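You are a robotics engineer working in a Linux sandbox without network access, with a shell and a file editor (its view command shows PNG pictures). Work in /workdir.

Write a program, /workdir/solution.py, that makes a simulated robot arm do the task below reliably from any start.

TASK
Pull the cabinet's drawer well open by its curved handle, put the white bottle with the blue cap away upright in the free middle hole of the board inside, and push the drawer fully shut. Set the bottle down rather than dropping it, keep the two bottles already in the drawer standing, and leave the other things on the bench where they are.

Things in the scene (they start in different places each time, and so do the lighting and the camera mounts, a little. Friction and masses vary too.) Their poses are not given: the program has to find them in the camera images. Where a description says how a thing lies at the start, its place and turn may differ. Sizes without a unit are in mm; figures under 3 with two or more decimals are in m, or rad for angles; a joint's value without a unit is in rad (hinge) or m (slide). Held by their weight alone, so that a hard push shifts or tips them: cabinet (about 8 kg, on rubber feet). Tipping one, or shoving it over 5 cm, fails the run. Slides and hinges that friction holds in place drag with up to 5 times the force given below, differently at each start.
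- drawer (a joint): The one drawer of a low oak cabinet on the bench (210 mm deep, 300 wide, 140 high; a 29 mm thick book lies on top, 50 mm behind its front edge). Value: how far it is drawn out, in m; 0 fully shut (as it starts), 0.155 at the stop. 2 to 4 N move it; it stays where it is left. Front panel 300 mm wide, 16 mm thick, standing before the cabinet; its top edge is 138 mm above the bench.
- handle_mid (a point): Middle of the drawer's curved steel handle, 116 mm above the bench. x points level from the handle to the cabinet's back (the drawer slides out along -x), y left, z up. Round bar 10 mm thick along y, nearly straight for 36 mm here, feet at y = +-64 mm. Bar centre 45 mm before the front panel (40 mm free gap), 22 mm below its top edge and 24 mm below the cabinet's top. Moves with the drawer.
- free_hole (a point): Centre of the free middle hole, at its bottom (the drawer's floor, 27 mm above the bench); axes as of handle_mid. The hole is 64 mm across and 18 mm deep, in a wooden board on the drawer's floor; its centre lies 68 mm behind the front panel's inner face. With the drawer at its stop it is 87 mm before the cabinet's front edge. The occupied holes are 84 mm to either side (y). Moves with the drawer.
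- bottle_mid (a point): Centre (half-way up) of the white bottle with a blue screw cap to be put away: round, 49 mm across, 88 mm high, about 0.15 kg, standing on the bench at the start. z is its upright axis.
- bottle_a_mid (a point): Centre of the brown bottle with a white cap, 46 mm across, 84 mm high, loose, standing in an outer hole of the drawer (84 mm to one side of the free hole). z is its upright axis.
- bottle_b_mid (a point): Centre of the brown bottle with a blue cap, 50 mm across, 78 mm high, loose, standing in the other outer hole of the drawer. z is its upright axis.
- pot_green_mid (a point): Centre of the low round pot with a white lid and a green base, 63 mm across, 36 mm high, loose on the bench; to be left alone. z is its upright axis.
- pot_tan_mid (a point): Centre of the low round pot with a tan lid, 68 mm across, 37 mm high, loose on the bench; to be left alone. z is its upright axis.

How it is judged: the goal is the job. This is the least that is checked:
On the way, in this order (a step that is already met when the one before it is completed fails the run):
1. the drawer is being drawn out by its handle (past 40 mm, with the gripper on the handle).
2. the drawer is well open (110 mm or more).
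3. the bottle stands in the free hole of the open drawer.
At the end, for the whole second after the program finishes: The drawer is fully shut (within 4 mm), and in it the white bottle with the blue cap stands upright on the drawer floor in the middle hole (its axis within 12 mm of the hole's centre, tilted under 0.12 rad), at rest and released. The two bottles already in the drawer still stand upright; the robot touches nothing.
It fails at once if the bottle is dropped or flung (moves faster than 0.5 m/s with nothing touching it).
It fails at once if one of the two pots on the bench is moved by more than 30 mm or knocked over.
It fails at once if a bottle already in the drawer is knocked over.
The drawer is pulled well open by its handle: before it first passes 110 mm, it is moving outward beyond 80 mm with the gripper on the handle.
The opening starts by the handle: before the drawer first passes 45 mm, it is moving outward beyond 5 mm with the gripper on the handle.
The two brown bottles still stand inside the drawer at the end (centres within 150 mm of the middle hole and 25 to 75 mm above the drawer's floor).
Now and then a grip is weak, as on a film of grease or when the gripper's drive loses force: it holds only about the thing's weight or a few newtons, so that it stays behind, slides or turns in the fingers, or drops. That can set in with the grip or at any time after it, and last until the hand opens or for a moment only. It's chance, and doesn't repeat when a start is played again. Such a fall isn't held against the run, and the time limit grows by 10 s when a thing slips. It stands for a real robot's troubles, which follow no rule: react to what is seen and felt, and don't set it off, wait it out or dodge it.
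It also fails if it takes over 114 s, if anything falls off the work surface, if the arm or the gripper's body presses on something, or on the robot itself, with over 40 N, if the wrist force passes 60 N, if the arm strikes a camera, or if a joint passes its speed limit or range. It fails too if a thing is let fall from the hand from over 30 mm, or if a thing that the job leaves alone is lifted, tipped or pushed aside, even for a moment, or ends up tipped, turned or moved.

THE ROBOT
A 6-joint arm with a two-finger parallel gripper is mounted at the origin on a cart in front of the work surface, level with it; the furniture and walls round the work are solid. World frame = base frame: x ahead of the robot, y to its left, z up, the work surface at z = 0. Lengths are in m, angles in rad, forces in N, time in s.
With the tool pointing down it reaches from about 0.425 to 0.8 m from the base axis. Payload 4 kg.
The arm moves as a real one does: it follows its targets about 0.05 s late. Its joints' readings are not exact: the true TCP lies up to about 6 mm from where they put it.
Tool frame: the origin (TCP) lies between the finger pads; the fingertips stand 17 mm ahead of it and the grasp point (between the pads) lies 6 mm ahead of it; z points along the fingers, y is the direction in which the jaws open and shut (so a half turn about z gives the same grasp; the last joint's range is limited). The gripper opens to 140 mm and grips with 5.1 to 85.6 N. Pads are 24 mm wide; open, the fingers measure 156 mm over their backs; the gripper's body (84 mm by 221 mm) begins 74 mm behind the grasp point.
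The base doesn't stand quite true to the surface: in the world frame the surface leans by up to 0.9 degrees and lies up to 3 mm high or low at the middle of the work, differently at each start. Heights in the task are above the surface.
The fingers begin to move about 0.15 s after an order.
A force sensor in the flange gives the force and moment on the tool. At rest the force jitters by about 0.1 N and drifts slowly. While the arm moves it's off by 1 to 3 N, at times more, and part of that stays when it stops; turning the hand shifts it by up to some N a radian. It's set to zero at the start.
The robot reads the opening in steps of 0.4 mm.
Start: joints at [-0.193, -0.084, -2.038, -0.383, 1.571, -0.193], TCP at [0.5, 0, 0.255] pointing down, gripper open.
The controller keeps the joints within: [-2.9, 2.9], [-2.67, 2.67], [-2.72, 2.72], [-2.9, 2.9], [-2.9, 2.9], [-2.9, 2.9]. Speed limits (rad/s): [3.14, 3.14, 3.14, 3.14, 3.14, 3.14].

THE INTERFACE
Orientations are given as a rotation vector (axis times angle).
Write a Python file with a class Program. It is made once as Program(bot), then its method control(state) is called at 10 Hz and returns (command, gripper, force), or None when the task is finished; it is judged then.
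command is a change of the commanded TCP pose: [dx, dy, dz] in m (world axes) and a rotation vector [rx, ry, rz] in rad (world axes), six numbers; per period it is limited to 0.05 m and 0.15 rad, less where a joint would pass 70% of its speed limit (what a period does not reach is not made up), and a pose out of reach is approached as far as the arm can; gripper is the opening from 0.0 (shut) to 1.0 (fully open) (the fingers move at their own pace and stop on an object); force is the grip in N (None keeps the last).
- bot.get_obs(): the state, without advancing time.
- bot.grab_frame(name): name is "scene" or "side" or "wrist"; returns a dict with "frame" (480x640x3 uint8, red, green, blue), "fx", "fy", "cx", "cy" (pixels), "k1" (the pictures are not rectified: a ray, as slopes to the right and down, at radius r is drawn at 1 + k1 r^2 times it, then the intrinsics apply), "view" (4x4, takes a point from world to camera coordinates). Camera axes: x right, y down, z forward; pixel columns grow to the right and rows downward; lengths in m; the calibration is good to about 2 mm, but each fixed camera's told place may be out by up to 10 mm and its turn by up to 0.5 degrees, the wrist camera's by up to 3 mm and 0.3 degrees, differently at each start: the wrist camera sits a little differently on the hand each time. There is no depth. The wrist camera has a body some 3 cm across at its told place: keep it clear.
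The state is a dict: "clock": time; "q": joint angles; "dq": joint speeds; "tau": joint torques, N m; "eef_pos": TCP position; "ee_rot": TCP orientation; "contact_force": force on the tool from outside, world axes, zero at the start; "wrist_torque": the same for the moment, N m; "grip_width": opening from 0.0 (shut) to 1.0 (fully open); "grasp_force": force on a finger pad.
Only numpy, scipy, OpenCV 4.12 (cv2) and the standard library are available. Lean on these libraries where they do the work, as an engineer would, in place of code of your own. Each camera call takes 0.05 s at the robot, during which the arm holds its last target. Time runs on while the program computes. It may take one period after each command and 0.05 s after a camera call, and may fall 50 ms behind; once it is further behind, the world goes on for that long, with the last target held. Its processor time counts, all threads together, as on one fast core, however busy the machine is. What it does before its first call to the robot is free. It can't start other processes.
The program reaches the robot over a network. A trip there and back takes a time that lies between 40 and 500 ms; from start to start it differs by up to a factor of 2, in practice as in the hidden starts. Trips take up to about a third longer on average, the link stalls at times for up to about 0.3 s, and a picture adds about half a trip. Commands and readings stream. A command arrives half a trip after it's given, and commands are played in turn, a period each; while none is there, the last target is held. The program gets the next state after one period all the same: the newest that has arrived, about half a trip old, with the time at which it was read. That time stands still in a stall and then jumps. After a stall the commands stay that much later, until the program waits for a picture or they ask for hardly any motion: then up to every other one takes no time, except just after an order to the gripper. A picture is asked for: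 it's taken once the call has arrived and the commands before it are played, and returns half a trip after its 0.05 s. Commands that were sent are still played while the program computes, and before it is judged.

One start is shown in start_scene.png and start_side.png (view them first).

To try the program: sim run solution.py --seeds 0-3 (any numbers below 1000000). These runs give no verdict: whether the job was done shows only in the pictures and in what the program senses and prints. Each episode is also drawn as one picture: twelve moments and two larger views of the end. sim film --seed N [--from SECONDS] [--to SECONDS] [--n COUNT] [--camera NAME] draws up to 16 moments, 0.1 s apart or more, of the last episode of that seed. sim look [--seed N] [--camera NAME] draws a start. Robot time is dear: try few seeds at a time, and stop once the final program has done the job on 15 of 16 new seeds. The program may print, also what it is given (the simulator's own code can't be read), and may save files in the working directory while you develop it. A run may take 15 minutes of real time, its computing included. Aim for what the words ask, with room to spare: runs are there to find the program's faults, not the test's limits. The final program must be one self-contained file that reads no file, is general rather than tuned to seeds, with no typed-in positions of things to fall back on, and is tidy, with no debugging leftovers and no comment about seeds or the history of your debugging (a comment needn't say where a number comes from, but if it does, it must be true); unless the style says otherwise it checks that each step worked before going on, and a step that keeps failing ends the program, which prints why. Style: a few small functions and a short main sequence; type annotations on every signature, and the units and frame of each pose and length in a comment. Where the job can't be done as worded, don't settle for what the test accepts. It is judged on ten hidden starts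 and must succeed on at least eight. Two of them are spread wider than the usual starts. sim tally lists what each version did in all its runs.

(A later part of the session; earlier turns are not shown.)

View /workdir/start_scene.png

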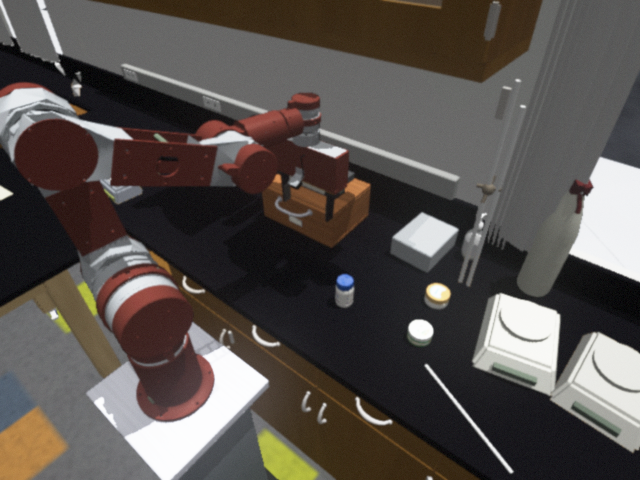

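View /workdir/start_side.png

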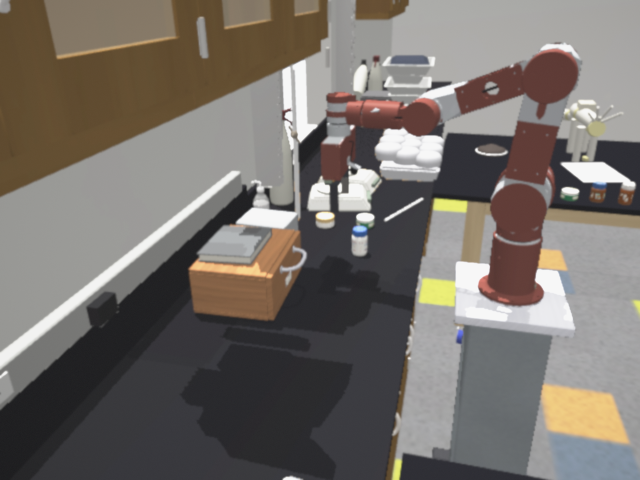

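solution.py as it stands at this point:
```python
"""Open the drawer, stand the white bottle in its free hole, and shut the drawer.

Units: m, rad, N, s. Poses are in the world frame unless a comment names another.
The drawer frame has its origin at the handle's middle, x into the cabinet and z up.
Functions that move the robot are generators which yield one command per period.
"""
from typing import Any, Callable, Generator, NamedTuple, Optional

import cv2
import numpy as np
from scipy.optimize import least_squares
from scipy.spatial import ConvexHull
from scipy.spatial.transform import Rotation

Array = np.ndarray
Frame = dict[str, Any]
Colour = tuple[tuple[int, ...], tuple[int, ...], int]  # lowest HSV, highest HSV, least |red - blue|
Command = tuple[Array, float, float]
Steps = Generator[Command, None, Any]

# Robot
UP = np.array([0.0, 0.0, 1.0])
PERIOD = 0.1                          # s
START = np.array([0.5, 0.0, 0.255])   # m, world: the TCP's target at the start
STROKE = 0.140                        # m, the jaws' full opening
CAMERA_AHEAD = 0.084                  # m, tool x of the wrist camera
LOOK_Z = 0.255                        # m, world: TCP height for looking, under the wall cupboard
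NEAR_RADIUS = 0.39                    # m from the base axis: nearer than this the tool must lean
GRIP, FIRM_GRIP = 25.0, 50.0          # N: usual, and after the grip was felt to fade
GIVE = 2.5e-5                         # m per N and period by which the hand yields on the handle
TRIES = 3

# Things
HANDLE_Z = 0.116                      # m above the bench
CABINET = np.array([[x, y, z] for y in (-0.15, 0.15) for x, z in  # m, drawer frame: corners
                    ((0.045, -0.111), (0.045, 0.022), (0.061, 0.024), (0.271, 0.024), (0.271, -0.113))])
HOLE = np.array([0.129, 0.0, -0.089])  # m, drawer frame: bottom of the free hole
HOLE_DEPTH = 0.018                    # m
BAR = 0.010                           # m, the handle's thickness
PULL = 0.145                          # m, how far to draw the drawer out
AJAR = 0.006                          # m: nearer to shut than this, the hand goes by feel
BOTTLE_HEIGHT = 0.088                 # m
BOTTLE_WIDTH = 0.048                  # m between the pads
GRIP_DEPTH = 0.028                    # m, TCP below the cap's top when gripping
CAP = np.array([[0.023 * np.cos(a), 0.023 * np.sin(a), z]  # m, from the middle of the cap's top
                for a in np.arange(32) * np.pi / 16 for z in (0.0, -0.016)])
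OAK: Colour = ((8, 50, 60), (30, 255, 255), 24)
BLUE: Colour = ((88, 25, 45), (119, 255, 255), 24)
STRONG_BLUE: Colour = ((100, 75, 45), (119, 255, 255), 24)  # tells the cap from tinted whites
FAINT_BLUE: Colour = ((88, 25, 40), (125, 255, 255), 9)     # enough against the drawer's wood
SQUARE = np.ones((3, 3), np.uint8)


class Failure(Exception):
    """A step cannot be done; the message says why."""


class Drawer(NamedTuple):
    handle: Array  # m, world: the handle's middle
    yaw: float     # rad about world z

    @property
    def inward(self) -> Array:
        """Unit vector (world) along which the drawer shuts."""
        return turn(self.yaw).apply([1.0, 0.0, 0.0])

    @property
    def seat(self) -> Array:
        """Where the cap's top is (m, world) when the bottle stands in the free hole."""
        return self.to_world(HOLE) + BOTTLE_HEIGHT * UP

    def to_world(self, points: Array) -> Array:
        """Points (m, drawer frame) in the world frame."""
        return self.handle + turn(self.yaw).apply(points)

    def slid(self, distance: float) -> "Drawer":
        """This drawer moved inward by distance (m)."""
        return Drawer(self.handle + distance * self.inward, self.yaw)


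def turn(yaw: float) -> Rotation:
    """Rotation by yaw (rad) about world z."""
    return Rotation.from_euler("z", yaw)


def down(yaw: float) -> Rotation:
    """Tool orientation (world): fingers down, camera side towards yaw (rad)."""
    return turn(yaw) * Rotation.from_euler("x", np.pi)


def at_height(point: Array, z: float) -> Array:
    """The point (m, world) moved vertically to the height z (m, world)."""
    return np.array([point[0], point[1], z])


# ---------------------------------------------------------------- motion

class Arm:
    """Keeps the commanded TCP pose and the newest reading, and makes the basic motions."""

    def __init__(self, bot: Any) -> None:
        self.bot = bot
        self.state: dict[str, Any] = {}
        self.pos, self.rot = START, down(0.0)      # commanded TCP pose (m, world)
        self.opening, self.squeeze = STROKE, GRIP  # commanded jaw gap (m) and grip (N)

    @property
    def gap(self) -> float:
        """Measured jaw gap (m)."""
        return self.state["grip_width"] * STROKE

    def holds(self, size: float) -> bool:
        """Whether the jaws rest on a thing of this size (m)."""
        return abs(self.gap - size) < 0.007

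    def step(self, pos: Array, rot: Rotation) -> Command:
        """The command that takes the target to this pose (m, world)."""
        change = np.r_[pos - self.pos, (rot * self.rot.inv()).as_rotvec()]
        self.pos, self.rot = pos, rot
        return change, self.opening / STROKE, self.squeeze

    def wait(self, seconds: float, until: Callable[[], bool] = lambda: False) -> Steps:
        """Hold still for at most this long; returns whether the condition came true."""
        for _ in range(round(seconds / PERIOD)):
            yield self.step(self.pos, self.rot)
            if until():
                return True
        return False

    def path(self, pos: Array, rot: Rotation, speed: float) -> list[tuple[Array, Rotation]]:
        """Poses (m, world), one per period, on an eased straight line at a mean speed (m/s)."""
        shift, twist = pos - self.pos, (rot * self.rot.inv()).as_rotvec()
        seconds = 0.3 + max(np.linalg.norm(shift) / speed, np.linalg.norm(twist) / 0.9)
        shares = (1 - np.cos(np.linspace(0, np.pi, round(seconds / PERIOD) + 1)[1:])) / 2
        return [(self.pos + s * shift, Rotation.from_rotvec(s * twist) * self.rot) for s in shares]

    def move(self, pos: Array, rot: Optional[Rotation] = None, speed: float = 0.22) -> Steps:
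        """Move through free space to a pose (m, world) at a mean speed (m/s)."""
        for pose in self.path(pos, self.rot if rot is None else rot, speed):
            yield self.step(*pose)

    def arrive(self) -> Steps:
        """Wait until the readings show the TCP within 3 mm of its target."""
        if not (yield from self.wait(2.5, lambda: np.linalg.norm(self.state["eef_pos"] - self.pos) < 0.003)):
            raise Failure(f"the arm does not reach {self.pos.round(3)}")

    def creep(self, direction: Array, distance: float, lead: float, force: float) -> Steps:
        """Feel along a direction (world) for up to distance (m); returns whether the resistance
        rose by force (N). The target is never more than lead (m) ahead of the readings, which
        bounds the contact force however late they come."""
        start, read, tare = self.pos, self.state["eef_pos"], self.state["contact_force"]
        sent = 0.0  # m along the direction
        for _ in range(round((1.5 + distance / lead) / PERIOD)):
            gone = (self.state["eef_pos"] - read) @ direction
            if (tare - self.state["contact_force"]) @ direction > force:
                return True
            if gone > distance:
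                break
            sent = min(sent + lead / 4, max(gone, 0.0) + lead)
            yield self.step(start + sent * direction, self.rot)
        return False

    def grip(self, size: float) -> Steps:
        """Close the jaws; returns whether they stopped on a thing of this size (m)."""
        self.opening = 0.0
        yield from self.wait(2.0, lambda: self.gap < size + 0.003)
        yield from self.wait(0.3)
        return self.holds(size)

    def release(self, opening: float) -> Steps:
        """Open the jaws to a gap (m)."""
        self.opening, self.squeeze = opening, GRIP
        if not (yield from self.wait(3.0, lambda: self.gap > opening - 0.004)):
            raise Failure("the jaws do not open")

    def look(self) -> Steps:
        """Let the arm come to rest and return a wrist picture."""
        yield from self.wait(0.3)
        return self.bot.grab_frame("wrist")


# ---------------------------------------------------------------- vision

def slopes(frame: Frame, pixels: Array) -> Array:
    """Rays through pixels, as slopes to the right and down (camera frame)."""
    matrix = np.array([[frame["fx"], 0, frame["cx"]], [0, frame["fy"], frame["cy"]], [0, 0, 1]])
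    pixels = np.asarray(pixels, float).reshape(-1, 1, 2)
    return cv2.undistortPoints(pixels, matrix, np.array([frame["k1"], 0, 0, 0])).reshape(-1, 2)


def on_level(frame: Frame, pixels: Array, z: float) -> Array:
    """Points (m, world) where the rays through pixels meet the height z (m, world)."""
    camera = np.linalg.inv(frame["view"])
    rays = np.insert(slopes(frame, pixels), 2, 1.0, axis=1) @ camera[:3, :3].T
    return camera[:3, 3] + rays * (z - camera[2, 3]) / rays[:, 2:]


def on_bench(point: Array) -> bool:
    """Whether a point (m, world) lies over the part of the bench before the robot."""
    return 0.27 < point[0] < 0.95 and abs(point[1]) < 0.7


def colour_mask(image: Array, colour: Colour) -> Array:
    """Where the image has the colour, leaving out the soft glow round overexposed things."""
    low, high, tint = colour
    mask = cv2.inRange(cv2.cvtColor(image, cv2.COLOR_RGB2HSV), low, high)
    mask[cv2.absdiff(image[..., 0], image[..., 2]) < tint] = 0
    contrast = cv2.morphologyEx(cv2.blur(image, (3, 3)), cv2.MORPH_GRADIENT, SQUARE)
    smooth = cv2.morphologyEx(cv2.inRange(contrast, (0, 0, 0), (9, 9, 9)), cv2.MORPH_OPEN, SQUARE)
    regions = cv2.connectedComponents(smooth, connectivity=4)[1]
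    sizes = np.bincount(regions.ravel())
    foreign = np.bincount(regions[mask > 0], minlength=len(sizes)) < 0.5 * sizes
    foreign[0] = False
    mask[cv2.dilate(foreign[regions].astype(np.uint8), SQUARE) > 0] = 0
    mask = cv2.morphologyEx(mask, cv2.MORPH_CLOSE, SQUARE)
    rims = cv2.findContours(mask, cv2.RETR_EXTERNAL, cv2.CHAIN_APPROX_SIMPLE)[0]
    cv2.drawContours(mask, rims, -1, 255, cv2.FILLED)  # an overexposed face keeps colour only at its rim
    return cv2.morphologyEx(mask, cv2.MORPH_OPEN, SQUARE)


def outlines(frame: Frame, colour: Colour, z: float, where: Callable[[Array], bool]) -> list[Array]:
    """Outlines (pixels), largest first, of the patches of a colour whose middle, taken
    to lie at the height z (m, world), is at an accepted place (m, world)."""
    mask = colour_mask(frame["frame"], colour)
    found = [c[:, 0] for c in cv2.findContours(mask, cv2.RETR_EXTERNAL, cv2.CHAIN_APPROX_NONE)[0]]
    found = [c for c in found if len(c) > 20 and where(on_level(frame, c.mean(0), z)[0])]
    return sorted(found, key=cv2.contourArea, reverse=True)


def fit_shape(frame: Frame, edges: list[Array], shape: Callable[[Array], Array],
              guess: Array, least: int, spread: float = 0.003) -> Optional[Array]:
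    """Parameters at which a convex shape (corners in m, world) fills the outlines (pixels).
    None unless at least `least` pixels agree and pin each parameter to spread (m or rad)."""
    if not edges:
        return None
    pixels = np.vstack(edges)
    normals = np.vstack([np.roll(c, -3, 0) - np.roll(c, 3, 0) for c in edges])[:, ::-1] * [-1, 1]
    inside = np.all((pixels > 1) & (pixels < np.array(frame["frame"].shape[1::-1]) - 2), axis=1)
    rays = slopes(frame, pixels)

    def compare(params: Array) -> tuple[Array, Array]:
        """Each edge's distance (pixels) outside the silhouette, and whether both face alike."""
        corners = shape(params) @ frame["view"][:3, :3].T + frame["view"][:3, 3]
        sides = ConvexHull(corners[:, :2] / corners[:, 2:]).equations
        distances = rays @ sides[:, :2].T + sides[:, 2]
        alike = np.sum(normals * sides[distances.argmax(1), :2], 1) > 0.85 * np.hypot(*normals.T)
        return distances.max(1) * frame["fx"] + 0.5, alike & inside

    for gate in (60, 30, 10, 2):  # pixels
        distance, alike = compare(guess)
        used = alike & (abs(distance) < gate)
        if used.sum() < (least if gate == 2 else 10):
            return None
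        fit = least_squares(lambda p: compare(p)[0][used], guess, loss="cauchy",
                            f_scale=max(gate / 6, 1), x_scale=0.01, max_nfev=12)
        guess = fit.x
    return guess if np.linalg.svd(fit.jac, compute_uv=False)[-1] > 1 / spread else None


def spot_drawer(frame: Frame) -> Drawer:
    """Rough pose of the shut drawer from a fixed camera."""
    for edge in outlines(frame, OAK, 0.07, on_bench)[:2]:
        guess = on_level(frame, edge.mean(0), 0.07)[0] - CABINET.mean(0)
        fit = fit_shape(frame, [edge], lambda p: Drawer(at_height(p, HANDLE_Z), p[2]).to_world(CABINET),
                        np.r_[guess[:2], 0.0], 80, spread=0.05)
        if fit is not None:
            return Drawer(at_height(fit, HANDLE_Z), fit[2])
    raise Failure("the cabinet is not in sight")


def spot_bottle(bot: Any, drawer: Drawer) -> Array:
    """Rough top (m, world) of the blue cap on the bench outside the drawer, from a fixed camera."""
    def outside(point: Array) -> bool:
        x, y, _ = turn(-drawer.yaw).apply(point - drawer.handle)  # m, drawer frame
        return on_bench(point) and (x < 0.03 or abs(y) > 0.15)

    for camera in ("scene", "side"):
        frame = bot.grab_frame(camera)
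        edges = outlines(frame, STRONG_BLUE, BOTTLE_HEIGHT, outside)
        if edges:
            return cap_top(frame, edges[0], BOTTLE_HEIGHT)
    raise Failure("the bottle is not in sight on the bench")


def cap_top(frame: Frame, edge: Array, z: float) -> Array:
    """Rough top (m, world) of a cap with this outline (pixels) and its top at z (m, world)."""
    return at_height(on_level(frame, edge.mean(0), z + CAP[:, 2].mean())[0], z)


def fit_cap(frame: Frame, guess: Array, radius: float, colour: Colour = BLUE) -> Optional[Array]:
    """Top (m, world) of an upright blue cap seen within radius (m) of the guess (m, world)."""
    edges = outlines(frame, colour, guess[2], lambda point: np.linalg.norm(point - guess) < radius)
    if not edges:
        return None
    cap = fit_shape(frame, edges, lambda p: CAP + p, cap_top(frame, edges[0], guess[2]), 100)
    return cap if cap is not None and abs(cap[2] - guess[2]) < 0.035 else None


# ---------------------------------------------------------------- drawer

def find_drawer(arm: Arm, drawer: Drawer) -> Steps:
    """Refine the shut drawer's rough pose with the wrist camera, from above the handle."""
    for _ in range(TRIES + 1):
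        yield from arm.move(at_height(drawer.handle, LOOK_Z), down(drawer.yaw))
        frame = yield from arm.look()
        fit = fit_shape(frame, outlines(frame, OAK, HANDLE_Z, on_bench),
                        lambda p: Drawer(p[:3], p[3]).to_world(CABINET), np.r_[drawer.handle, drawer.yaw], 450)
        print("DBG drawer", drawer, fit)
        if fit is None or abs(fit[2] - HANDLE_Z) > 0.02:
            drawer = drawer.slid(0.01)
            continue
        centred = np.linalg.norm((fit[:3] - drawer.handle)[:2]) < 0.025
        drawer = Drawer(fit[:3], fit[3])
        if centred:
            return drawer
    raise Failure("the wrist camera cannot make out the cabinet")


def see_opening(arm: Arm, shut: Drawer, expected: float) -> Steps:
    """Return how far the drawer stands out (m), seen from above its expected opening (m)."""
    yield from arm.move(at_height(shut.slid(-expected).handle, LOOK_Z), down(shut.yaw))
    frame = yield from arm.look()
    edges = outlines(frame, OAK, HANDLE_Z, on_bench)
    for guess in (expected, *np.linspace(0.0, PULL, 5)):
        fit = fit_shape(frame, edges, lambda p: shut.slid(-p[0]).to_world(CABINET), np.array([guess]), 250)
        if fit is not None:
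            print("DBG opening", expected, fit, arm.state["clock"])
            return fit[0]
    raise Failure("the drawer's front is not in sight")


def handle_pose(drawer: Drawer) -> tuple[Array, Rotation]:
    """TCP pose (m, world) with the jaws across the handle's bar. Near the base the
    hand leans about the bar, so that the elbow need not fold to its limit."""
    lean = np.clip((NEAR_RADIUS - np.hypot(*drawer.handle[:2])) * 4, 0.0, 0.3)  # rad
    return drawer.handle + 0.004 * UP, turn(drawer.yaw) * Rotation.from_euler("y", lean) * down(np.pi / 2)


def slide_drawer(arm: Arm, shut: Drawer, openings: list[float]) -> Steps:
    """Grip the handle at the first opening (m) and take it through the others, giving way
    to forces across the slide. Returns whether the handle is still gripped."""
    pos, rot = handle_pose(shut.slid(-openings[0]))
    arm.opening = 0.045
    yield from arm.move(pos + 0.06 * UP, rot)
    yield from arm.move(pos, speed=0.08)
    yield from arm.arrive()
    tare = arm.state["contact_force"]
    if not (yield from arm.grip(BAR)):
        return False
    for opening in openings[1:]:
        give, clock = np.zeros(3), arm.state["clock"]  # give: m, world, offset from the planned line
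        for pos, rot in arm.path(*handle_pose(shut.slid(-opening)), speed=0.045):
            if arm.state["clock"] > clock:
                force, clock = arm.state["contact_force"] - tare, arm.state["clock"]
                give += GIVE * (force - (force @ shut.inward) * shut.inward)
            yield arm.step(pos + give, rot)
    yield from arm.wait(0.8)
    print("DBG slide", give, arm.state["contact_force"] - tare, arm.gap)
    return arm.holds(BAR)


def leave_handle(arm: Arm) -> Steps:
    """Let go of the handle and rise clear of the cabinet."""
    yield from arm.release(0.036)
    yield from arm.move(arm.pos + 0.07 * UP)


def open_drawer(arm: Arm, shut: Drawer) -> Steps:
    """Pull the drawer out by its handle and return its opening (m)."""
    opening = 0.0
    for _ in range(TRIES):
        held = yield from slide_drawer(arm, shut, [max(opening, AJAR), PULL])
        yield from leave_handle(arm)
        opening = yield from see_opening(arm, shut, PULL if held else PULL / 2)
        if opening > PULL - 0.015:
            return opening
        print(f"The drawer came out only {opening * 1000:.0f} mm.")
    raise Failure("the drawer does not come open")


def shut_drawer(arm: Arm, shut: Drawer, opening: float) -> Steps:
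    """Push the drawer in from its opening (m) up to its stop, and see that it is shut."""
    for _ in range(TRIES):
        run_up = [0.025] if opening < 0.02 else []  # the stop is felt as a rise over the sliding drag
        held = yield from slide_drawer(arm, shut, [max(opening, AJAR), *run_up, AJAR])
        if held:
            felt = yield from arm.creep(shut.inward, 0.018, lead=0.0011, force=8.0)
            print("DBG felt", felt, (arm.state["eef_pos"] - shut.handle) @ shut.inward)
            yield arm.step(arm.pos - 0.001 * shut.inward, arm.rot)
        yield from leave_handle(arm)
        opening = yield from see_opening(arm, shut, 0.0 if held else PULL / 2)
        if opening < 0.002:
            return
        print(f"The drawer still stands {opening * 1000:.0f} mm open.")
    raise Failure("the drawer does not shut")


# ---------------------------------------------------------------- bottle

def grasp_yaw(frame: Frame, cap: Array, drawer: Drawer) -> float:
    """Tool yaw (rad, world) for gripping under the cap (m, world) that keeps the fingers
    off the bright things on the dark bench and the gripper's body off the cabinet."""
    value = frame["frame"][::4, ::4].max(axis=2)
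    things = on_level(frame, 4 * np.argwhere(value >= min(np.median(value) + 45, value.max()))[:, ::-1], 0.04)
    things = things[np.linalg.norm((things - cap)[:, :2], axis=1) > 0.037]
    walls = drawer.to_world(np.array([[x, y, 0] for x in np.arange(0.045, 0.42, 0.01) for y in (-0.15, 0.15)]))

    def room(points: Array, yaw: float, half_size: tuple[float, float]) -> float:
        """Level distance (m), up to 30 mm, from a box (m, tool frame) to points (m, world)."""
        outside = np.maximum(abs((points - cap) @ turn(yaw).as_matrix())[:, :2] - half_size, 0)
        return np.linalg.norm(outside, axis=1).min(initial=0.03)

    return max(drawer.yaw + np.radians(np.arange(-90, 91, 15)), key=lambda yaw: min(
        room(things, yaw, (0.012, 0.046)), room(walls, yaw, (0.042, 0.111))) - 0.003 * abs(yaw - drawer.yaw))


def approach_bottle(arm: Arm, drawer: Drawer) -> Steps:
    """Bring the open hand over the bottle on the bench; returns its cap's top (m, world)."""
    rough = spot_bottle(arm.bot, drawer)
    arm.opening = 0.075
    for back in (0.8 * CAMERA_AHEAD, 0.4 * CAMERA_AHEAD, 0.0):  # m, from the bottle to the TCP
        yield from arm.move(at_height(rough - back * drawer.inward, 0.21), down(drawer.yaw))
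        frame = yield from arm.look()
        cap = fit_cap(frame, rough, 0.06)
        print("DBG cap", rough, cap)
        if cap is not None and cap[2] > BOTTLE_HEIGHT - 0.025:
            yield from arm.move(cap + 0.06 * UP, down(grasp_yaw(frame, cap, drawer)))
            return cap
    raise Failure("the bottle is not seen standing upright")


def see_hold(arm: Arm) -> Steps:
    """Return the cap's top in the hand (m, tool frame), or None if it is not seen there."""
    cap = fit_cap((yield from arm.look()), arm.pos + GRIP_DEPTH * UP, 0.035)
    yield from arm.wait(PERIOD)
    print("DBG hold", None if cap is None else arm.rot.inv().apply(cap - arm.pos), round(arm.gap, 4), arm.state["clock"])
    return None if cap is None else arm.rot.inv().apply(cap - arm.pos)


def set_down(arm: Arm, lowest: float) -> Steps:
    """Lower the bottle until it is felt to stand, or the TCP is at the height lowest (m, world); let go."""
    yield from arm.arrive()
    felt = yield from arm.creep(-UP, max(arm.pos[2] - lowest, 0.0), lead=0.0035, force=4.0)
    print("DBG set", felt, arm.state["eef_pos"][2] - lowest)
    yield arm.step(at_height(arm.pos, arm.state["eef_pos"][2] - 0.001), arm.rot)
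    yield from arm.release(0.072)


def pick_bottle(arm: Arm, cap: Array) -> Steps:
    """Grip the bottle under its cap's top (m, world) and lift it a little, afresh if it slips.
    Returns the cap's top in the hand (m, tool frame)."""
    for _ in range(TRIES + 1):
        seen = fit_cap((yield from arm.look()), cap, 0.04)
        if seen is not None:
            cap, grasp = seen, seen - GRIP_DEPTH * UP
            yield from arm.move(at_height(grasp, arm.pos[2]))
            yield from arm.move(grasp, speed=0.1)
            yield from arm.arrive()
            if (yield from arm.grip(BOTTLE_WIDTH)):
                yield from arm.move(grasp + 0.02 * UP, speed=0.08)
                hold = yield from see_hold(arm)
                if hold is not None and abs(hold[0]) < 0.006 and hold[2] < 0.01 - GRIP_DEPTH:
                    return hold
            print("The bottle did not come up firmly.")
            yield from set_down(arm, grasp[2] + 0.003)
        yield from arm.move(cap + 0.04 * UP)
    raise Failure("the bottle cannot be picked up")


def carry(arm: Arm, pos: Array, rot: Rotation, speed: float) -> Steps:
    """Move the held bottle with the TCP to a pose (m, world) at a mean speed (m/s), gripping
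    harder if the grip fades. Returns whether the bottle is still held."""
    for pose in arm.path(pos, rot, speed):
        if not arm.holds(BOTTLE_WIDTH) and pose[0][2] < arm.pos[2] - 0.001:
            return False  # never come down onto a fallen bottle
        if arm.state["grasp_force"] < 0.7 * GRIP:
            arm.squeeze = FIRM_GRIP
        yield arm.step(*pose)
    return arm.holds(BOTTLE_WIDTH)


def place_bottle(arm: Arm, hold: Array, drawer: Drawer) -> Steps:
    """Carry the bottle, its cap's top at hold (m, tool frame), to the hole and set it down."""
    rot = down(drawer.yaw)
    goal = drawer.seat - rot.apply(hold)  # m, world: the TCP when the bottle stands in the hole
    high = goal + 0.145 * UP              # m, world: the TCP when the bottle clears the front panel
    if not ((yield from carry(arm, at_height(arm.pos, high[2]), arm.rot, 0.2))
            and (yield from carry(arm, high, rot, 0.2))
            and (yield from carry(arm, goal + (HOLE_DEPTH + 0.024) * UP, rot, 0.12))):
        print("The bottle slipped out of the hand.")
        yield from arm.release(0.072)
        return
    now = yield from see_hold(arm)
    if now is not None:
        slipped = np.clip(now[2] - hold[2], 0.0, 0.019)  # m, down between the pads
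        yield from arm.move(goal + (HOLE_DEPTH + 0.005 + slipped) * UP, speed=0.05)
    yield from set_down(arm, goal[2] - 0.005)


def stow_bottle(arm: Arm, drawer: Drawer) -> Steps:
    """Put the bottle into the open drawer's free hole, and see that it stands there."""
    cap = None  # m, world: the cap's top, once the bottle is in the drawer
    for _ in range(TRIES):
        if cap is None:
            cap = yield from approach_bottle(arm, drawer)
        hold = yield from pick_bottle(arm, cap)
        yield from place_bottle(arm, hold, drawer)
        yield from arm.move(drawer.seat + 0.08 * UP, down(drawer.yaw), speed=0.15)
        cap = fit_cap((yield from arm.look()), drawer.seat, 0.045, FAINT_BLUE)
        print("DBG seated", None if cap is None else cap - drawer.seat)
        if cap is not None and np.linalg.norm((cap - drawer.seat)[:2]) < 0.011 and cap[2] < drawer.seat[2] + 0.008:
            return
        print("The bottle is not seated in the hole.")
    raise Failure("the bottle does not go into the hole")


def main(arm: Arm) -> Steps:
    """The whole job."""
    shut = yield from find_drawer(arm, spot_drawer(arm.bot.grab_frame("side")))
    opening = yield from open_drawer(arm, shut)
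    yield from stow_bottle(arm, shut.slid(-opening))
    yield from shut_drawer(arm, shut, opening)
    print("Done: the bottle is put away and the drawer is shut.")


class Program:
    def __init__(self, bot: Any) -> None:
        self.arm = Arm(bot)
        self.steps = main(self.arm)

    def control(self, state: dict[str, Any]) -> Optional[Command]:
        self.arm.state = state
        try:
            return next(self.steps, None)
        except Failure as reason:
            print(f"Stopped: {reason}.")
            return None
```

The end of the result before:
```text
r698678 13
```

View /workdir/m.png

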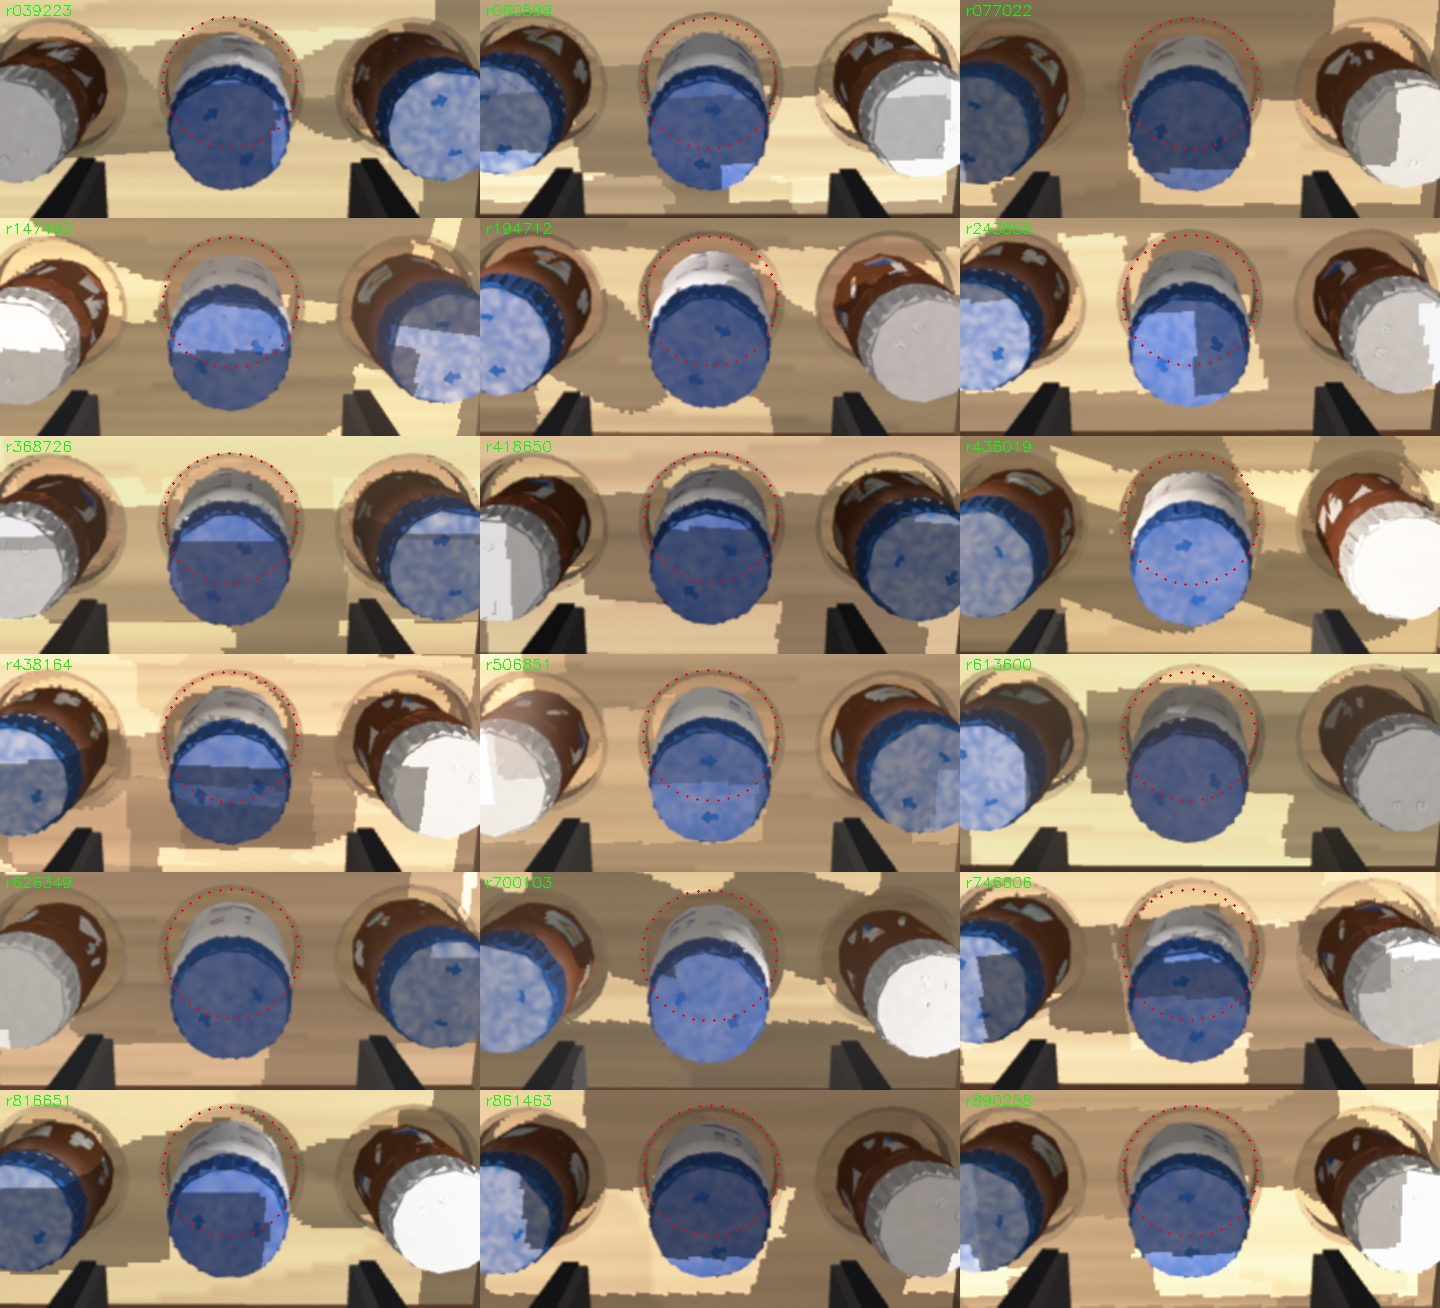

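```bash
cd /workdir; sed -i 's/\[:2\]) < 0.011 and/[:2]) < 0.009 and/' solution.py; cat > inj.py <<'E'

_n=[0];_p=place_bottle
def place_bottle(arm,hold,d):
    _n[0]+=1
    if _n[0]==1: yield from set_down(arm,arm.pos[2]-.022)
    return (yield from _p(arm,hold,d))
E
cat solution.py inj.py tail.py > devi.py; sim run devi.py --seeds 41
cp solution.py solution_dbg.py
python3 - <<'E'
s=''.join(l for l in open('solution.py') if '"DBG' not in l).replace("felt = yield from","yield from")
s=s.replace('''class Program:
''','''class Program:
    """Plays main() one period at a time."""

''').replace('''class Drawer(NamedTuple):
''','''class Drawer(NamedTuple):
    """The pose of the drawer frame."""

''')
s=s.replace("def spot_drawer(frame: Frame) -> Drawer:\n    \"\"\"Rough pose of","def spot_drawer(frame: Frame) -> Drawer:\n    \"\"\"Rough pose (world) of")
open('solution.py','w').write(s)
E
cat solution.py
```

```text
seed 41: ran (73.76 s)
  peaks (forces smoothed over 0.04 s; joint_speed as a share of its limit): {'wrist_N': 19.62, 'joint_speed': 0.39}
  printed:
    log r325885
    DBG drawer Drawer(handle=array([0.6369, 0.1152, 0.116 ]), yaw=np.float64(-0.19953142605729568)) [ 0.625   0.1336  0.1099 -0.1573]
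    DBG slide [ 0.      0.     -0.0023] [ 4.5038 -2.9703  3.904 ] 0.009305425032037592
    DBG opening 0.145 [0.1426] 14.825
    DBG cap [ 0.5205 -0.1593  0.088 ] [ 0.5098 -0.1615  0.0926]
    DBG hold [-0.0001 -0.0003 -0.0262] 0.0469 24.7083
    DBG set True 0.0024947042278328294
    The bottle slipped out of the hand.
    DBG seated None
    The bottle is not seated in the hole.
    DBG cap [ 0.5214 -0.1594  0.088 ] [ 0.5105 -0.1618  0.0925]
    DBG hold [-0.     -0.0003 -0.0265] 0.0469 42.9333
    DBG hold [-0.     -0.0003 -0.0256] 0.0469 48.05
    DBG set True 0.007247566725948354
    DBG seated [ 0.0003 -0.0001  0.0005]
    DBG slide [0.     0.0003 0.0024] [-4.8756  1.5563 -5.6834] 0.009305425032037592
    DBG felt True 6.55885298272431e-07
    DBG opening 0.0 [-0.0001] 71.6583
    Done: the bottle is put away and the drawer is shut.
seed 41 drawn, picture: /workdir/pics/film_32_41.png
1 run
"""Open the drawer, stand the white bottle in its free hole, and shut the drawer.

Units: m, rad, N, s. Poses are in the world frame unless a comment names another.
The drawer frame has its origin at the handle's middle, x into the cabinet and z up.
Functions that move the robot are generators which yield one command per period.
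"""
from typing import Any, Callable, Generator, NamedTuple, Optional

import cv2
import numpy as np
from scipy.optimize import least_squares
from scipy.spatial import ConvexHull
from scipy.spatial.transform import Rotation

Array = np.ndarray
Frame = dict[str, Any]
Colour = tuple[tuple[int, ...], tuple[int, ...], int]  # lowest HSV, highest HSV, least |red - blue|
Command = tuple[Array, float, float]
Steps = Generator[Command, None, Any]

# Robot
UP = np.array([0.0, 0.0, 1.0])
PERIOD = 0.1                          # s
START = np.array([0.5, 0.0, 0.255])   # m, world: the TCP's target at the start
STROKE = 0.140                        # m, the jaws' full opening
CAMERA_AHEAD = 0.084                  # m, tool x of the wrist camera
LOOK_Z = 0.255                        # m, world: TCP height for looking, under the wall cupboard
NEAR_RADIUS = 0.39                    # m from the base axis: nearer than this the tool must lean
GRIP, FIRM_GRIP = 25.0, 50.0          # N: usual, and after the grip was felt to fade
GIVE = 2.5e-5                         # m per N and period by which the hand yields on the handle
TRIES = 3

# Things
HANDLE_Z = 0.116                      # m above the bench
CABINET = np.array([[x, y, z] for y in (-0.15, 0.15) for x, z in  # m, drawer frame: corners
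                    ((0.045, -0.111), (0.045, 0.022), (0.061, 0.024), (0.271, 0.024), (0.271, -0.113))])
HOLE = np.array([0.129, 0.0, -0.089])  # m, drawer frame: bottom of the free hole
HOLE_DEPTH = 0.018                    # m
BAR = 0.010                           # m, the handle's thickness
PULL = 0.145                          # m, how far to draw the drawer out
AJAR = 0.006                          # m: nearer to shut than this, the hand goes by feel
BOTTLE_HEIGHT = 0.088                 # m
BOTTLE_WIDTH = 0.048                  # m between the pads
GRIP_DEPTH = 0.028                    # m, TCP below the cap's top when gripping
CAP = np.array([[0.023 * np.cos(a), 0.023 * np.sin(a), z]  # m, from the middle of the cap's top
                for a in np.arange(32) * np.pi / 16 for z in (0.0, -0.016)])
OAK: Colour = ((8, 50, 60), (30, 255, 255), 24)
BLUE: Colour = ((88, 25, 45), (119, 255, 255), 24)
STRONG_BLUE: Colour = ((100, 75, 45), (119, 255, 255), 24)  # tells the cap from tinted whites
FAINT_BLUE: Colour = ((88, 25, 40), (125, 255, 255), 9)     # enough against the drawer's wood
SQUARE = np.ones((3, 3), np.uint8)


class Failure(Exception):
    """A step cannot be done; the message says why."""


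class Drawer(NamedTuple):
    """The pose of the drawer frame."""

    handle: Array  # m, world: the handle's middle
    yaw: float     # rad about world z

    @property
    def inward(self) -> Array:
        """Unit vector (world) along which the drawer shuts."""
        return turn(self.yaw).apply([1.0, 0.0, 0.0])

    @property
    def seat(self) -> Array:
        """Where the cap's top is (m, world) when the bottle stands in the free hole."""
        return self.to_world(HOLE) + BOTTLE_HEIGHT * UP

    def to_world(self, points: Array) -> Array:
        """Points (m, drawer frame) in the world frame."""
        return self.handle + turn(self.yaw).apply(points)

    def slid(self, distance: float) -> "Drawer":
        """This drawer moved inward by distance (m)."""
        return Drawer(self.handle + distance * self.inward, self.yaw)


def turn(yaw: float) -> Rotation:
    """Rotation by yaw (rad) about world z."""
    return Rotation.from_euler("z", yaw)


def down(yaw: float) -> Rotation:
    """Tool orientation (world): fingers down, camera side towards yaw (rad)."""
    return turn(yaw) * Rotation.from_euler("x", np.pi)


def at_height(point: Array, z: float) -> Array:
    """The point (m, world) moved vertically to the height z (m, world)."""
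    return np.array([point[0], point[1], z])


# ---------------------------------------------------------------- motion

class Arm:
    """Keeps the commanded TCP pose and the newest reading, and makes the basic motions."""

    def __init__(self, bot: Any) -> None:
        self.bot = bot
        self.state: dict[str, Any] = {}
        self.pos, self.rot = START, down(0.0)      # commanded TCP pose (m, world)
        self.opening, self.squeeze = STROKE, GRIP  # commanded jaw gap (m) and grip (N)

    @property
    def gap(self) -> float:
        """Measured jaw gap (m)."""
        return self.state["grip_width"] * STROKE

    def holds(self, size: float) -> bool:
        """Whether the jaws rest on a thing of this size (m)."""
        return abs(self.gap - size) < 0.007

    def step(self, pos: Array, rot: Rotation) -> Command:
        """The command that takes the target to this pose (m, world)."""
        change = np.r_[pos - self.pos, (rot * self.rot.inv()).as_rotvec()]
        self.pos, self.rot = pos, rot
        return change, self.opening / STROKE, self.squeeze

    def wait(self, seconds: float, until: Callable[[], bool] = lambda: False) -> Steps:
        """Hold still for at most this long; returns whether the condition came true."""
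        for _ in range(round(seconds / PERIOD)):
            yield self.step(self.pos, self.rot)
            if until():
                return True
        return False

    def path(self, pos: Array, rot: Rotation, speed: float) -> list[tuple[Array, Rotation]]:
        """Poses (m, world), one per period, on an eased straight line at a mean speed (m/s)."""
        shift, twist = pos - self.pos, (rot * self.rot.inv()).as_rotvec()
        seconds = 0.3 + max(np.linalg.norm(shift) / speed, np.linalg.norm(twist) / 0.9)
        shares = (1 - np.cos(np.linspace(0, np.pi, round(seconds / PERIOD) + 1)[1:])) / 2
        return [(self.pos + s * shift, Rotation.from_rotvec(s * twist) * self.rot) for s in shares]

    def move(self, pos: Array, rot: Optional[Rotation] = None, speed: float = 0.22) -> Steps:
        """Move through free space to a pose (m, world) at a mean speed (m/s)."""
        for pose in self.path(pos, self.rot if rot is None else rot, speed):
            yield self.step(*pose)

    def arrive(self) -> Steps:
        """Wait until the readings show the TCP within 3 mm of its target."""
        if not (yield from self.wait(2.5, lambda: np.linalg.norm(self.state["eef_pos"] - self.pos) < 0.003)):
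            raise Failure(f"the arm does not reach {self.pos.round(3)}")

    def creep(self, direction: Array, distance: float, lead: float, force: float) -> Steps:
        """Feel along a direction (world) for up to distance (m); returns whether the resistance
        rose by force (N). The target is never more than lead (m) ahead of the readings, which
        bounds the contact force however late they come."""
        start, read, tare = self.pos, self.state["eef_pos"], self.state["contact_force"]
        sent = 0.0  # m along the direction
        for _ in range(round((1.5 + distance / lead) / PERIOD)):
            gone = (self.state["eef_pos"] - read) @ direction
            if (tare - self.state["contact_force"]) @ direction > force:
                return True
            if gone > distance:
                break
            sent = min(sent + lead / 4, max(gone, 0.0) + lead)
            yield self.step(start + sent * direction, self.rot)
        return False

    def grip(self, size: float) -> Steps:
        """Close the jaws; returns whether they stopped on a thing of this size (m)."""
        self.opening = 0.0
        yield from self.wait(2.0, lambda: self.gap < size + 0.003)
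        yield from self.wait(0.3)
        return self.holds(size)

    def release(self, opening: float) -> Steps:
        """Open the jaws to a gap (m)."""
        self.opening, self.squeeze = opening, GRIP
        if not (yield from self.wait(3.0, lambda: self.gap > opening - 0.004)):
            raise Failure("the jaws do not open")

    def look(self) -> Steps:
        """Let the arm come to rest and return a wrist picture."""
        yield from self.wait(0.3)
        return self.bot.grab_frame("wrist")


# ---------------------------------------------------------------- vision

def slopes(frame: Frame, pixels: Array) -> Array:
    """Rays through pixels, as slopes to the right and down (camera frame)."""
    matrix = np.array([[frame["fx"], 0, frame["cx"]], [0, frame["fy"], frame["cy"]], [0, 0, 1]])
    pixels = np.asarray(pixels, float).reshape(-1, 1, 2)
    return cv2.undistortPoints(pixels, matrix, np.array([frame["k1"], 0, 0, 0])).reshape(-1, 2)


def on_level(frame: Frame, pixels: Array, z: float) -> Array:
    """Points (m, world) where the rays through pixels meet the height z (m, world)."""
    camera = np.linalg.inv(frame["view"])
    rays = np.insert(slopes(frame, pixels), 2, 1.0, axis=1) @ camera[:3, :3].T
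    return camera[:3, 3] + rays * (z - camera[2, 3]) / rays[:, 2:]


def on_bench(point: Array) -> bool:
    """Whether a point (m, world) lies over the part of the bench before the robot."""
    return 0.27 < point[0] < 0.95 and abs(point[1]) < 0.7


def colour_mask(image: Array, colour: Colour) -> Array:
    """Where the image has the colour, leaving out the soft glow round overexposed things."""
    low, high, tint = colour
    mask = cv2.inRange(cv2.cvtColor(image, cv2.COLOR_RGB2HSV), low, high)
    mask[cv2.absdiff(image[..., 0], image[..., 2]) < tint] = 0
    contrast = cv2.morphologyEx(cv2.blur(image, (3, 3)), cv2.MORPH_GRADIENT, SQUARE)
    smooth = cv2.morphologyEx(cv2.inRange(contrast, (0, 0, 0), (9, 9, 9)), cv2.MORPH_OPEN, SQUARE)
    regions = cv2.connectedComponents(smooth, connectivity=4)[1]
    sizes = np.bincount(regions.ravel())
    foreign = np.bincount(regions[mask > 0], minlength=len(sizes)) < 0.5 * sizes
    foreign[0] = False
    mask[cv2.dilate(foreign[regions].astype(np.uint8), SQUARE) > 0] = 0
    mask = cv2.morphologyEx(mask, cv2.MORPH_CLOSE, SQUARE)
    rims = cv2.findContours(mask, cv2.RETR_EXTERNAL, cv2.CHAIN_APPROX_SIMPLE)[0]
    cv2.drawContours(mask, rims, -1, 255, cv2.FILLED)  # an overexposed face keeps colour only at its rim
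    return cv2.morphologyEx(mask, cv2.MORPH_OPEN, SQUARE)


def outlines(frame: Frame, colour: Colour, z: float, where: Callable[[Array], bool]) -> list[Array]:
    """Outlines (pixels), largest first, of the patches of a colour whose middle, taken
    to lie at the height z (m, world), is at an accepted place (m, world)."""
    mask = colour_mask(frame["frame"], colour)
    found = [c[:, 0] for c in cv2.findContours(mask, cv2.RETR_EXTERNAL, cv2.CHAIN_APPROX_NONE)[0]]
    found = [c for c in found if len(c) > 20 and where(on_level(frame, c.mean(0), z)[0])]
    return sorted(found, key=cv2.contourArea, reverse=True)


def fit_shape(frame: Frame, edges: list[Array], shape: Callable[[Array], Array],
              guess: Array, least: int, spread: float = 0.003) -> Optional[Array]:
    """Parameters at which a convex shape (corners in m, world) fills the outlines (pixels).
    None unless at least `least` pixels agree and pin each parameter to spread (m or rad)."""
    if not edges:
        return None
    pixels = np.vstack(edges)
    normals = np.vstack([np.roll(c, -3, 0) - np.roll(c, 3, 0) for c in edges])[:, ::-1] * [-1, 1]
    inside = np.all((pixels > 1) & (pixels < np.array(frame["frame"].shape[1::-1]) - 2), axis=1)
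    rays = slopes(frame, pixels)

    def compare(params: Array) -> tuple[Array, Array]:
        """Each edge's distance (pixels) outside the silhouette, and whether both face alike."""
        corners = shape(params) @ frame["view"][:3, :3].T + frame["view"][:3, 3]
        sides = ConvexHull(corners[:, :2] / corners[:, 2:]).equations
        distances = rays @ sides[:, :2].T + sides[:, 2]
        alike = np.sum(normals * sides[distances.argmax(1), :2], 1) > 0.85 * np.hypot(*normals.T)
        return distances.max(1) * frame["fx"] + 0.5, alike & inside

    for gate in (60, 30, 10, 2):  # pixels
        distance, alike = compare(guess)
        used = alike & (abs(distance) < gate)
        if used.sum() < (least if gate == 2 else 10):
            return None
        fit = least_squares(lambda p: compare(p)[0][used], guess, loss="cauchy",
                            f_scale=max(gate / 6, 1), x_scale=0.01, max_nfev=12)
        guess = fit.x
    return guess if np.linalg.svd(fit.jac, compute_uv=False)[-1] > 1 / spread else None


def spot_drawer(frame: Frame) -> Drawer:
    """Rough pose (world) of the shut drawer from a fixed camera."""
    for edge in outlines(frame, OAK, 0.07, on_bench)[:2]:
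        guess = on_level(frame, edge.mean(0), 0.07)[0] - CABINET.mean(0)
        fit = fit_shape(frame, [edge], lambda p: Drawer(at_height(p, HANDLE_Z), p[2]).to_world(CABINET),
                        np.r_[guess[:2], 0.0], 80, spread=0.05)
        if fit is not None:
            return Drawer(at_height(fit, HANDLE_Z), fit[2])
    raise Failure("the cabinet is not in sight")


def spot_bottle(bot: Any, drawer: Drawer) -> Array:
    """Rough top (m, world) of the blue cap on the bench outside the drawer, from a fixed camera."""
    def outside(point: Array) -> bool:
        x, y, _ = turn(-drawer.yaw).apply(point - drawer.handle)  # m, drawer frame
        return on_bench(point) and (x < 0.03 or abs(y) > 0.15)

    for camera in ("scene", "side"):
        frame = bot.grab_frame(camera)
        edges = outlines(frame, STRONG_BLUE, BOTTLE_HEIGHT, outside)
        if edges:
            return cap_top(frame, edges[0], BOTTLE_HEIGHT)
    raise Failure("the bottle is not in sight on the bench")


def cap_top(frame: Frame, edge: Array, z: float) -> Array:
    """Rough top (m, world) of a cap with this outline (pixels) and its top at z (m, world)."""
    return at_height(on_level(frame, edge.mean(0), z + CAP[:, 2].mean())[0], z)


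def fit_cap(frame: Frame, guess: Array, radius: float, colour: Colour = BLUE) -> Optional[Array]:
    """Top (m, world) of an upright blue cap seen within radius (m) of the guess (m, world)."""
    edges = outlines(frame, colour, guess[2], lambda point: np.linalg.norm(point - guess) < radius)
    if not edges:
        return None
    cap = fit_shape(frame, edges, lambda p: CAP + p, cap_top(frame, edges[0], guess[2]), 100)
    return cap if cap is not None and abs(cap[2] - guess[2]) < 0.035 else None


# ---------------------------------------------------------------- drawer

def find_drawer(arm: Arm, drawer: Drawer) -> Steps:
    """Refine the shut drawer's rough pose with the wrist camera, from above the handle."""
    for _ in range(TRIES + 1):
        yield from arm.move(at_height(drawer.handle, LOOK_Z), down(drawer.yaw))
        frame = yield from arm.look()
        fit = fit_shape(frame, outlines(frame, OAK, HANDLE_Z, on_bench),
                        lambda p: Drawer(p[:3], p[3]).to_world(CABINET), np.r_[drawer.handle, drawer.yaw], 450)
        if fit is None or abs(fit[2] - HANDLE_Z) > 0.02:
            drawer = drawer.slid(0.01)
            continue
        centred = np.linalg.norm((fit[:3] - drawer.handle)[:2]) < 0.025
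        drawer = Drawer(fit[:3], fit[3])
        if centred:
            return drawer
    raise Failure("the wrist camera cannot make out the cabinet")


def see_opening(arm: Arm, shut: Drawer, expected: float) -> Steps:
    """Return how far the drawer stands out (m), seen from above its expected opening (m)."""
    yield from arm.move(at_height(shut.slid(-expected).handle, LOOK_Z), down(shut.yaw))
    frame = yield from arm.look()
    edges = outlines(frame, OAK, HANDLE_Z, on_bench)
    for guess in (expected, *np.linspace(0.0, PULL, 5)):
        fit = fit_shape(frame, edges, lambda p: shut.slid(-p[0]).to_world(CABINET), np.array([guess]), 250)
        if fit is not None:
            return fit[0]
    raise Failure("the drawer's front is not in sight")


def handle_pose(drawer: Drawer) -> tuple[Array, Rotation]:
    """TCP pose (m, world) with the jaws across the handle's bar. Near the base the
    hand leans about the bar, so that the elbow need not fold to its limit."""
    lean = np.clip((NEAR_RADIUS - np.hypot(*drawer.handle[:2])) * 4, 0.0, 0.3)  # rad
    return drawer.handle + 0.004 * UP, turn(drawer.yaw) * Rotation.from_euler("y", lean) * down(np.pi / 2)


def slide_drawer(arm: Arm, shut: Drawer, openings: list[float]) -> Steps:
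    """Grip the handle at the first opening (m) and take it through the others, giving way
    to forces across the slide. Returns whether the handle is still gripped."""
    pos, rot = handle_pose(shut.slid(-openings[0]))
    arm.opening = 0.045
    yield from arm.move(pos + 0.06 * UP, rot)
    yield from arm.move(pos, speed=0.08)
    yield from arm.arrive()
    tare = arm.state["contact_force"]
    if not (yield from arm.grip(BAR)):
        return False
    for opening in openings[1:]:
        give, clock = np.zeros(3), arm.state["clock"]  # give: m, world, offset from the planned line
        for pos, rot in arm.path(*handle_pose(shut.slid(-opening)), speed=0.045):
            if arm.state["clock"] > clock:
                force, clock = arm.state["contact_force"] - tare, arm.state["clock"]
                give += GIVE * (force - (force @ shut.inward) * shut.inward)
            yield arm.step(pos + give, rot)
    yield from arm.wait(0.8)
    return arm.holds(BAR)


def leave_handle(arm: Arm) -> Steps:
    """Let go of the handle and rise clear of the cabinet."""
    yield from arm.release(0.036)
    yield from arm.move(arm.pos + 0.07 * UP)


def open_drawer(arm: Arm, shut: Drawer) -> Steps:
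    """Pull the drawer out by its handle and return its opening (m)."""
    opening = 0.0
    for _ in range(TRIES):
        held = yield from slide_drawer(arm, shut, [max(opening, AJAR), PULL])
        yield from leave_handle(arm)
        opening = yield from see_opening(arm, shut, PULL if held else PULL / 2)
        if opening > PULL - 0.015:
            return opening
        print(f"The drawer came out only {opening * 1000:.0f} mm.")
    raise Failure("the drawer does not come open")


def shut_drawer(arm: Arm, shut: Drawer, opening: float) -> Steps:
    """Push the drawer in from its opening (m) up to its stop, and see that it is shut."""
    for _ in range(TRIES):
        run_up = [0.025] if opening < 0.02 else []  # the stop is felt as a rise over the sliding drag
        held = yield from slide_drawer(arm, shut, [max(opening, AJAR), *run_up, AJAR])
        if held:
            yield from arm.creep(shut.inward, 0.018, lead=0.0011, force=8.0)
            yield arm.step(arm.pos - 0.001 * shut.inward, arm.rot)
        yield from leave_handle(arm)
        opening = yield from see_opening(arm, shut, 0.0 if held else PULL / 2)
        if opening < 0.002:
            return
        print(f"The drawer still stands {opening * 1000:.0f} mm open.")
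    raise Failure("the drawer does not shut")


# ---------------------------------------------------------------- bottle

def grasp_yaw(frame: Frame, cap: Array, drawer: Drawer) -> float:
    """Tool yaw (rad, world) for gripping under the cap (m, world) that keeps the fingers
    off the bright things on the dark bench and the gripper's body off the cabinet."""
    value = frame["frame"][::4, ::4].max(axis=2)
    things = on_level(frame, 4 * np.argwhere(value >= min(np.median(value) + 45, value.max()))[:, ::-1], 0.04)
    things = things[np.linalg.norm((things - cap)[:, :2], axis=1) > 0.037]
    walls = drawer.to_world(np.array([[x, y, 0] for x in np.arange(0.045, 0.42, 0.01) for y in (-0.15, 0.15)]))

    def room(points: Array, yaw: float, half_size: tuple[float, float]) -> float:
        """Level distance (m), up to 30 mm, from a box (m, tool frame) to points (m, world)."""
        outside = np.maximum(abs((points - cap) @ turn(yaw).as_matrix())[:, :2] - half_size, 0)
        return np.linalg.norm(outside, axis=1).min(initial=0.03)

    return max(drawer.yaw + np.radians(np.arange(-90, 91, 15)), key=lambda yaw: min(
        room(things, yaw, (0.012, 0.046)), room(walls, yaw, (0.042, 0.111))) - 0.003 * abs(yaw - drawer.yaw))


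def approach_bottle(arm: Arm, drawer: Drawer) -> Steps:
    """Bring the open hand over the bottle on the bench; returns its cap's top (m, world)."""
    rough = spot_bottle(arm.bot, drawer)
    arm.opening = 0.075
    for back in (0.8 * CAMERA_AHEAD, 0.4 * CAMERA_AHEAD, 0.0):  # m, from the bottle to the TCP
        yield from arm.move(at_height(rough - back * drawer.inward, 0.21), down(drawer.yaw))
        frame = yield from arm.look()
        cap = fit_cap(frame, rough, 0.06)
        if cap is not None and cap[2] > BOTTLE_HEIGHT - 0.025:
            yield from arm.move(cap + 0.06 * UP, down(grasp_yaw(frame, cap, drawer)))
            return cap
    raise Failure("the bottle is not seen standing upright")


def see_hold(arm: Arm) -> Steps:
    """Return the cap's top in the hand (m, tool frame), or None if it is not seen there."""
    cap = fit_cap((yield from arm.look()), arm.pos + GRIP_DEPTH * UP, 0.035)
    yield from arm.wait(PERIOD)
    return None if cap is None else arm.rot.inv().apply(cap - arm.pos)


def set_down(arm: Arm, lowest: float) -> Steps:
    """Lower the bottle until it is felt to stand, or the TCP is at the height lowest (m, world); let go."""
    yield from arm.arrive()
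    yield from arm.creep(-UP, max(arm.pos[2] - lowest, 0.0), lead=0.0035, force=4.0)
    yield arm.step(at_height(arm.pos, arm.state["eef_pos"][2] - 0.001), arm.rot)
    yield from arm.release(0.072)


def pick_bottle(arm: Arm, cap: Array) -> Steps:
    """Grip the bottle under its cap's top (m, world) and lift it a little, afresh if it slips.
    Returns the cap's top in the hand (m, tool frame)."""
    for _ in range(TRIES + 1):
        seen = fit_cap((yield from arm.look()), cap, 0.04)
        if seen is not None:
            cap, grasp = seen, seen - GRIP_DEPTH * UP
            yield from arm.move(at_height(grasp, arm.pos[2]))
            yield from arm.move(grasp, speed=0.1)
            yield from arm.arrive()
            if (yield from arm.grip(BOTTLE_WIDTH)):
                yield from arm.move(grasp + 0.02 * UP, speed=0.08)
                hold = yield from see_hold(arm)
                if hold is not None and abs(hold[0]) < 0.006 and hold[2] < 0.01 - GRIP_DEPTH:
                    return hold
            print("The bottle did not come up firmly.")
            yield from set_down(arm, grasp[2] + 0.003)
        yield from arm.move(cap + 0.04 * UP)
    raise Failure("the bottle cannot be picked up")


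def carry(arm: Arm, pos: Array, rot: Rotation, speed: float) -> Steps:
    """Move the held bottle with the TCP to a pose (m, world) at a mean speed (m/s), gripping
    harder if the grip fades. Returns whether the bottle is still held."""
    for pose in arm.path(pos, rot, speed):
        if not arm.holds(BOTTLE_WIDTH) and pose[0][2] < arm.pos[2] - 0.001:
            return False  # never come down onto a fallen bottle
        if arm.state["grasp_force"] < 0.7 * GRIP:
            arm.squeeze = FIRM_GRIP
        yield arm.step(*pose)
    return arm.holds(BOTTLE_WIDTH)


def place_bottle(arm: Arm, hold: Array, drawer: Drawer) -> Steps:
    """Carry the bottle, its cap's top at hold (m, tool frame), to the hole and set it down."""
    rot = down(drawer.yaw)
    goal = drawer.seat - rot.apply(hold)  # m, world: the TCP when the bottle stands in the hole
    high = goal + 0.145 * UP              # m, world: the TCP when the bottle clears the front panel
    if not ((yield from carry(arm, at_height(arm.pos, high[2]), arm.rot, 0.2))
            and (yield from carry(arm, high, rot, 0.2))
            and (yield from carry(arm, goal + (HOLE_DEPTH + 0.024) * UP, rot, 0.12))):
        print("The bottle slipped out of the hand.")
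        yield from arm.release(0.072)
        return
    now = yield from see_hold(arm)
    if now is not None:
        slipped = np.clip(now[2] - hold[2], 0.0, 0.019)  # m, down between the pads
        yield from arm.move(goal + (HOLE_DEPTH + 0.005 + slipped) * UP, speed=0.05)
    yield from set_down(arm, goal[2] - 0.005)


def stow_bottle(arm: Arm, drawer: Drawer) -> Steps:
    """Put the bottle into the open drawer's free hole, and see that it stands there."""
    cap = None  # m, world: the cap's top, once the bottle is in the drawer
    for _ in range(TRIES):
        if cap is None:
            cap = yield from approach_bottle(arm, drawer)
        hold = yield from pick_bottle(arm, cap)
        yield from place_bottle(arm, hold, drawer)
        yield from arm.move(drawer.seat + 0.08 * UP, down(drawer.yaw), speed=0.15)
        cap = fit_cap((yield from arm.look()), drawer.seat, 0.045, FAINT_BLUE)
        if cap is not None and np.linalg.norm((cap - drawer.seat)[:2]) < 0.009 and cap[2] < drawer.seat[2] + 0.008:
            return
        print("The bottle is not seated in the hole.")
    raise Failure("the bottle does not go into the hole")


def main(arm: Arm) -> Steps:
    """The whole job."""
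    shut = yield from find_drawer(arm, spot_drawer(arm.bot.grab_frame("side")))
    opening = yield from open_drawer(arm, shut)
    yield from stow_bottle(arm, shut.slid(-opening))
    yield from shut_drawer(arm, shut, opening)
    print("Done: the bottle is put away and the drawer is shut.")


class Program:
    """Plays main() one period at a time."""

    def __init__(self, bot: Any) -> None:
        self.arm = Arm(bot)
        self.steps = main(self.arm)

    def control(self, state: dict[str, Any]) -> Optional[Command]:
        self.arm.state = state
        try:
            return next(self.steps, None)
        except Failure as reason:
            print(f"Stopped: {reason}.")
            return None
```

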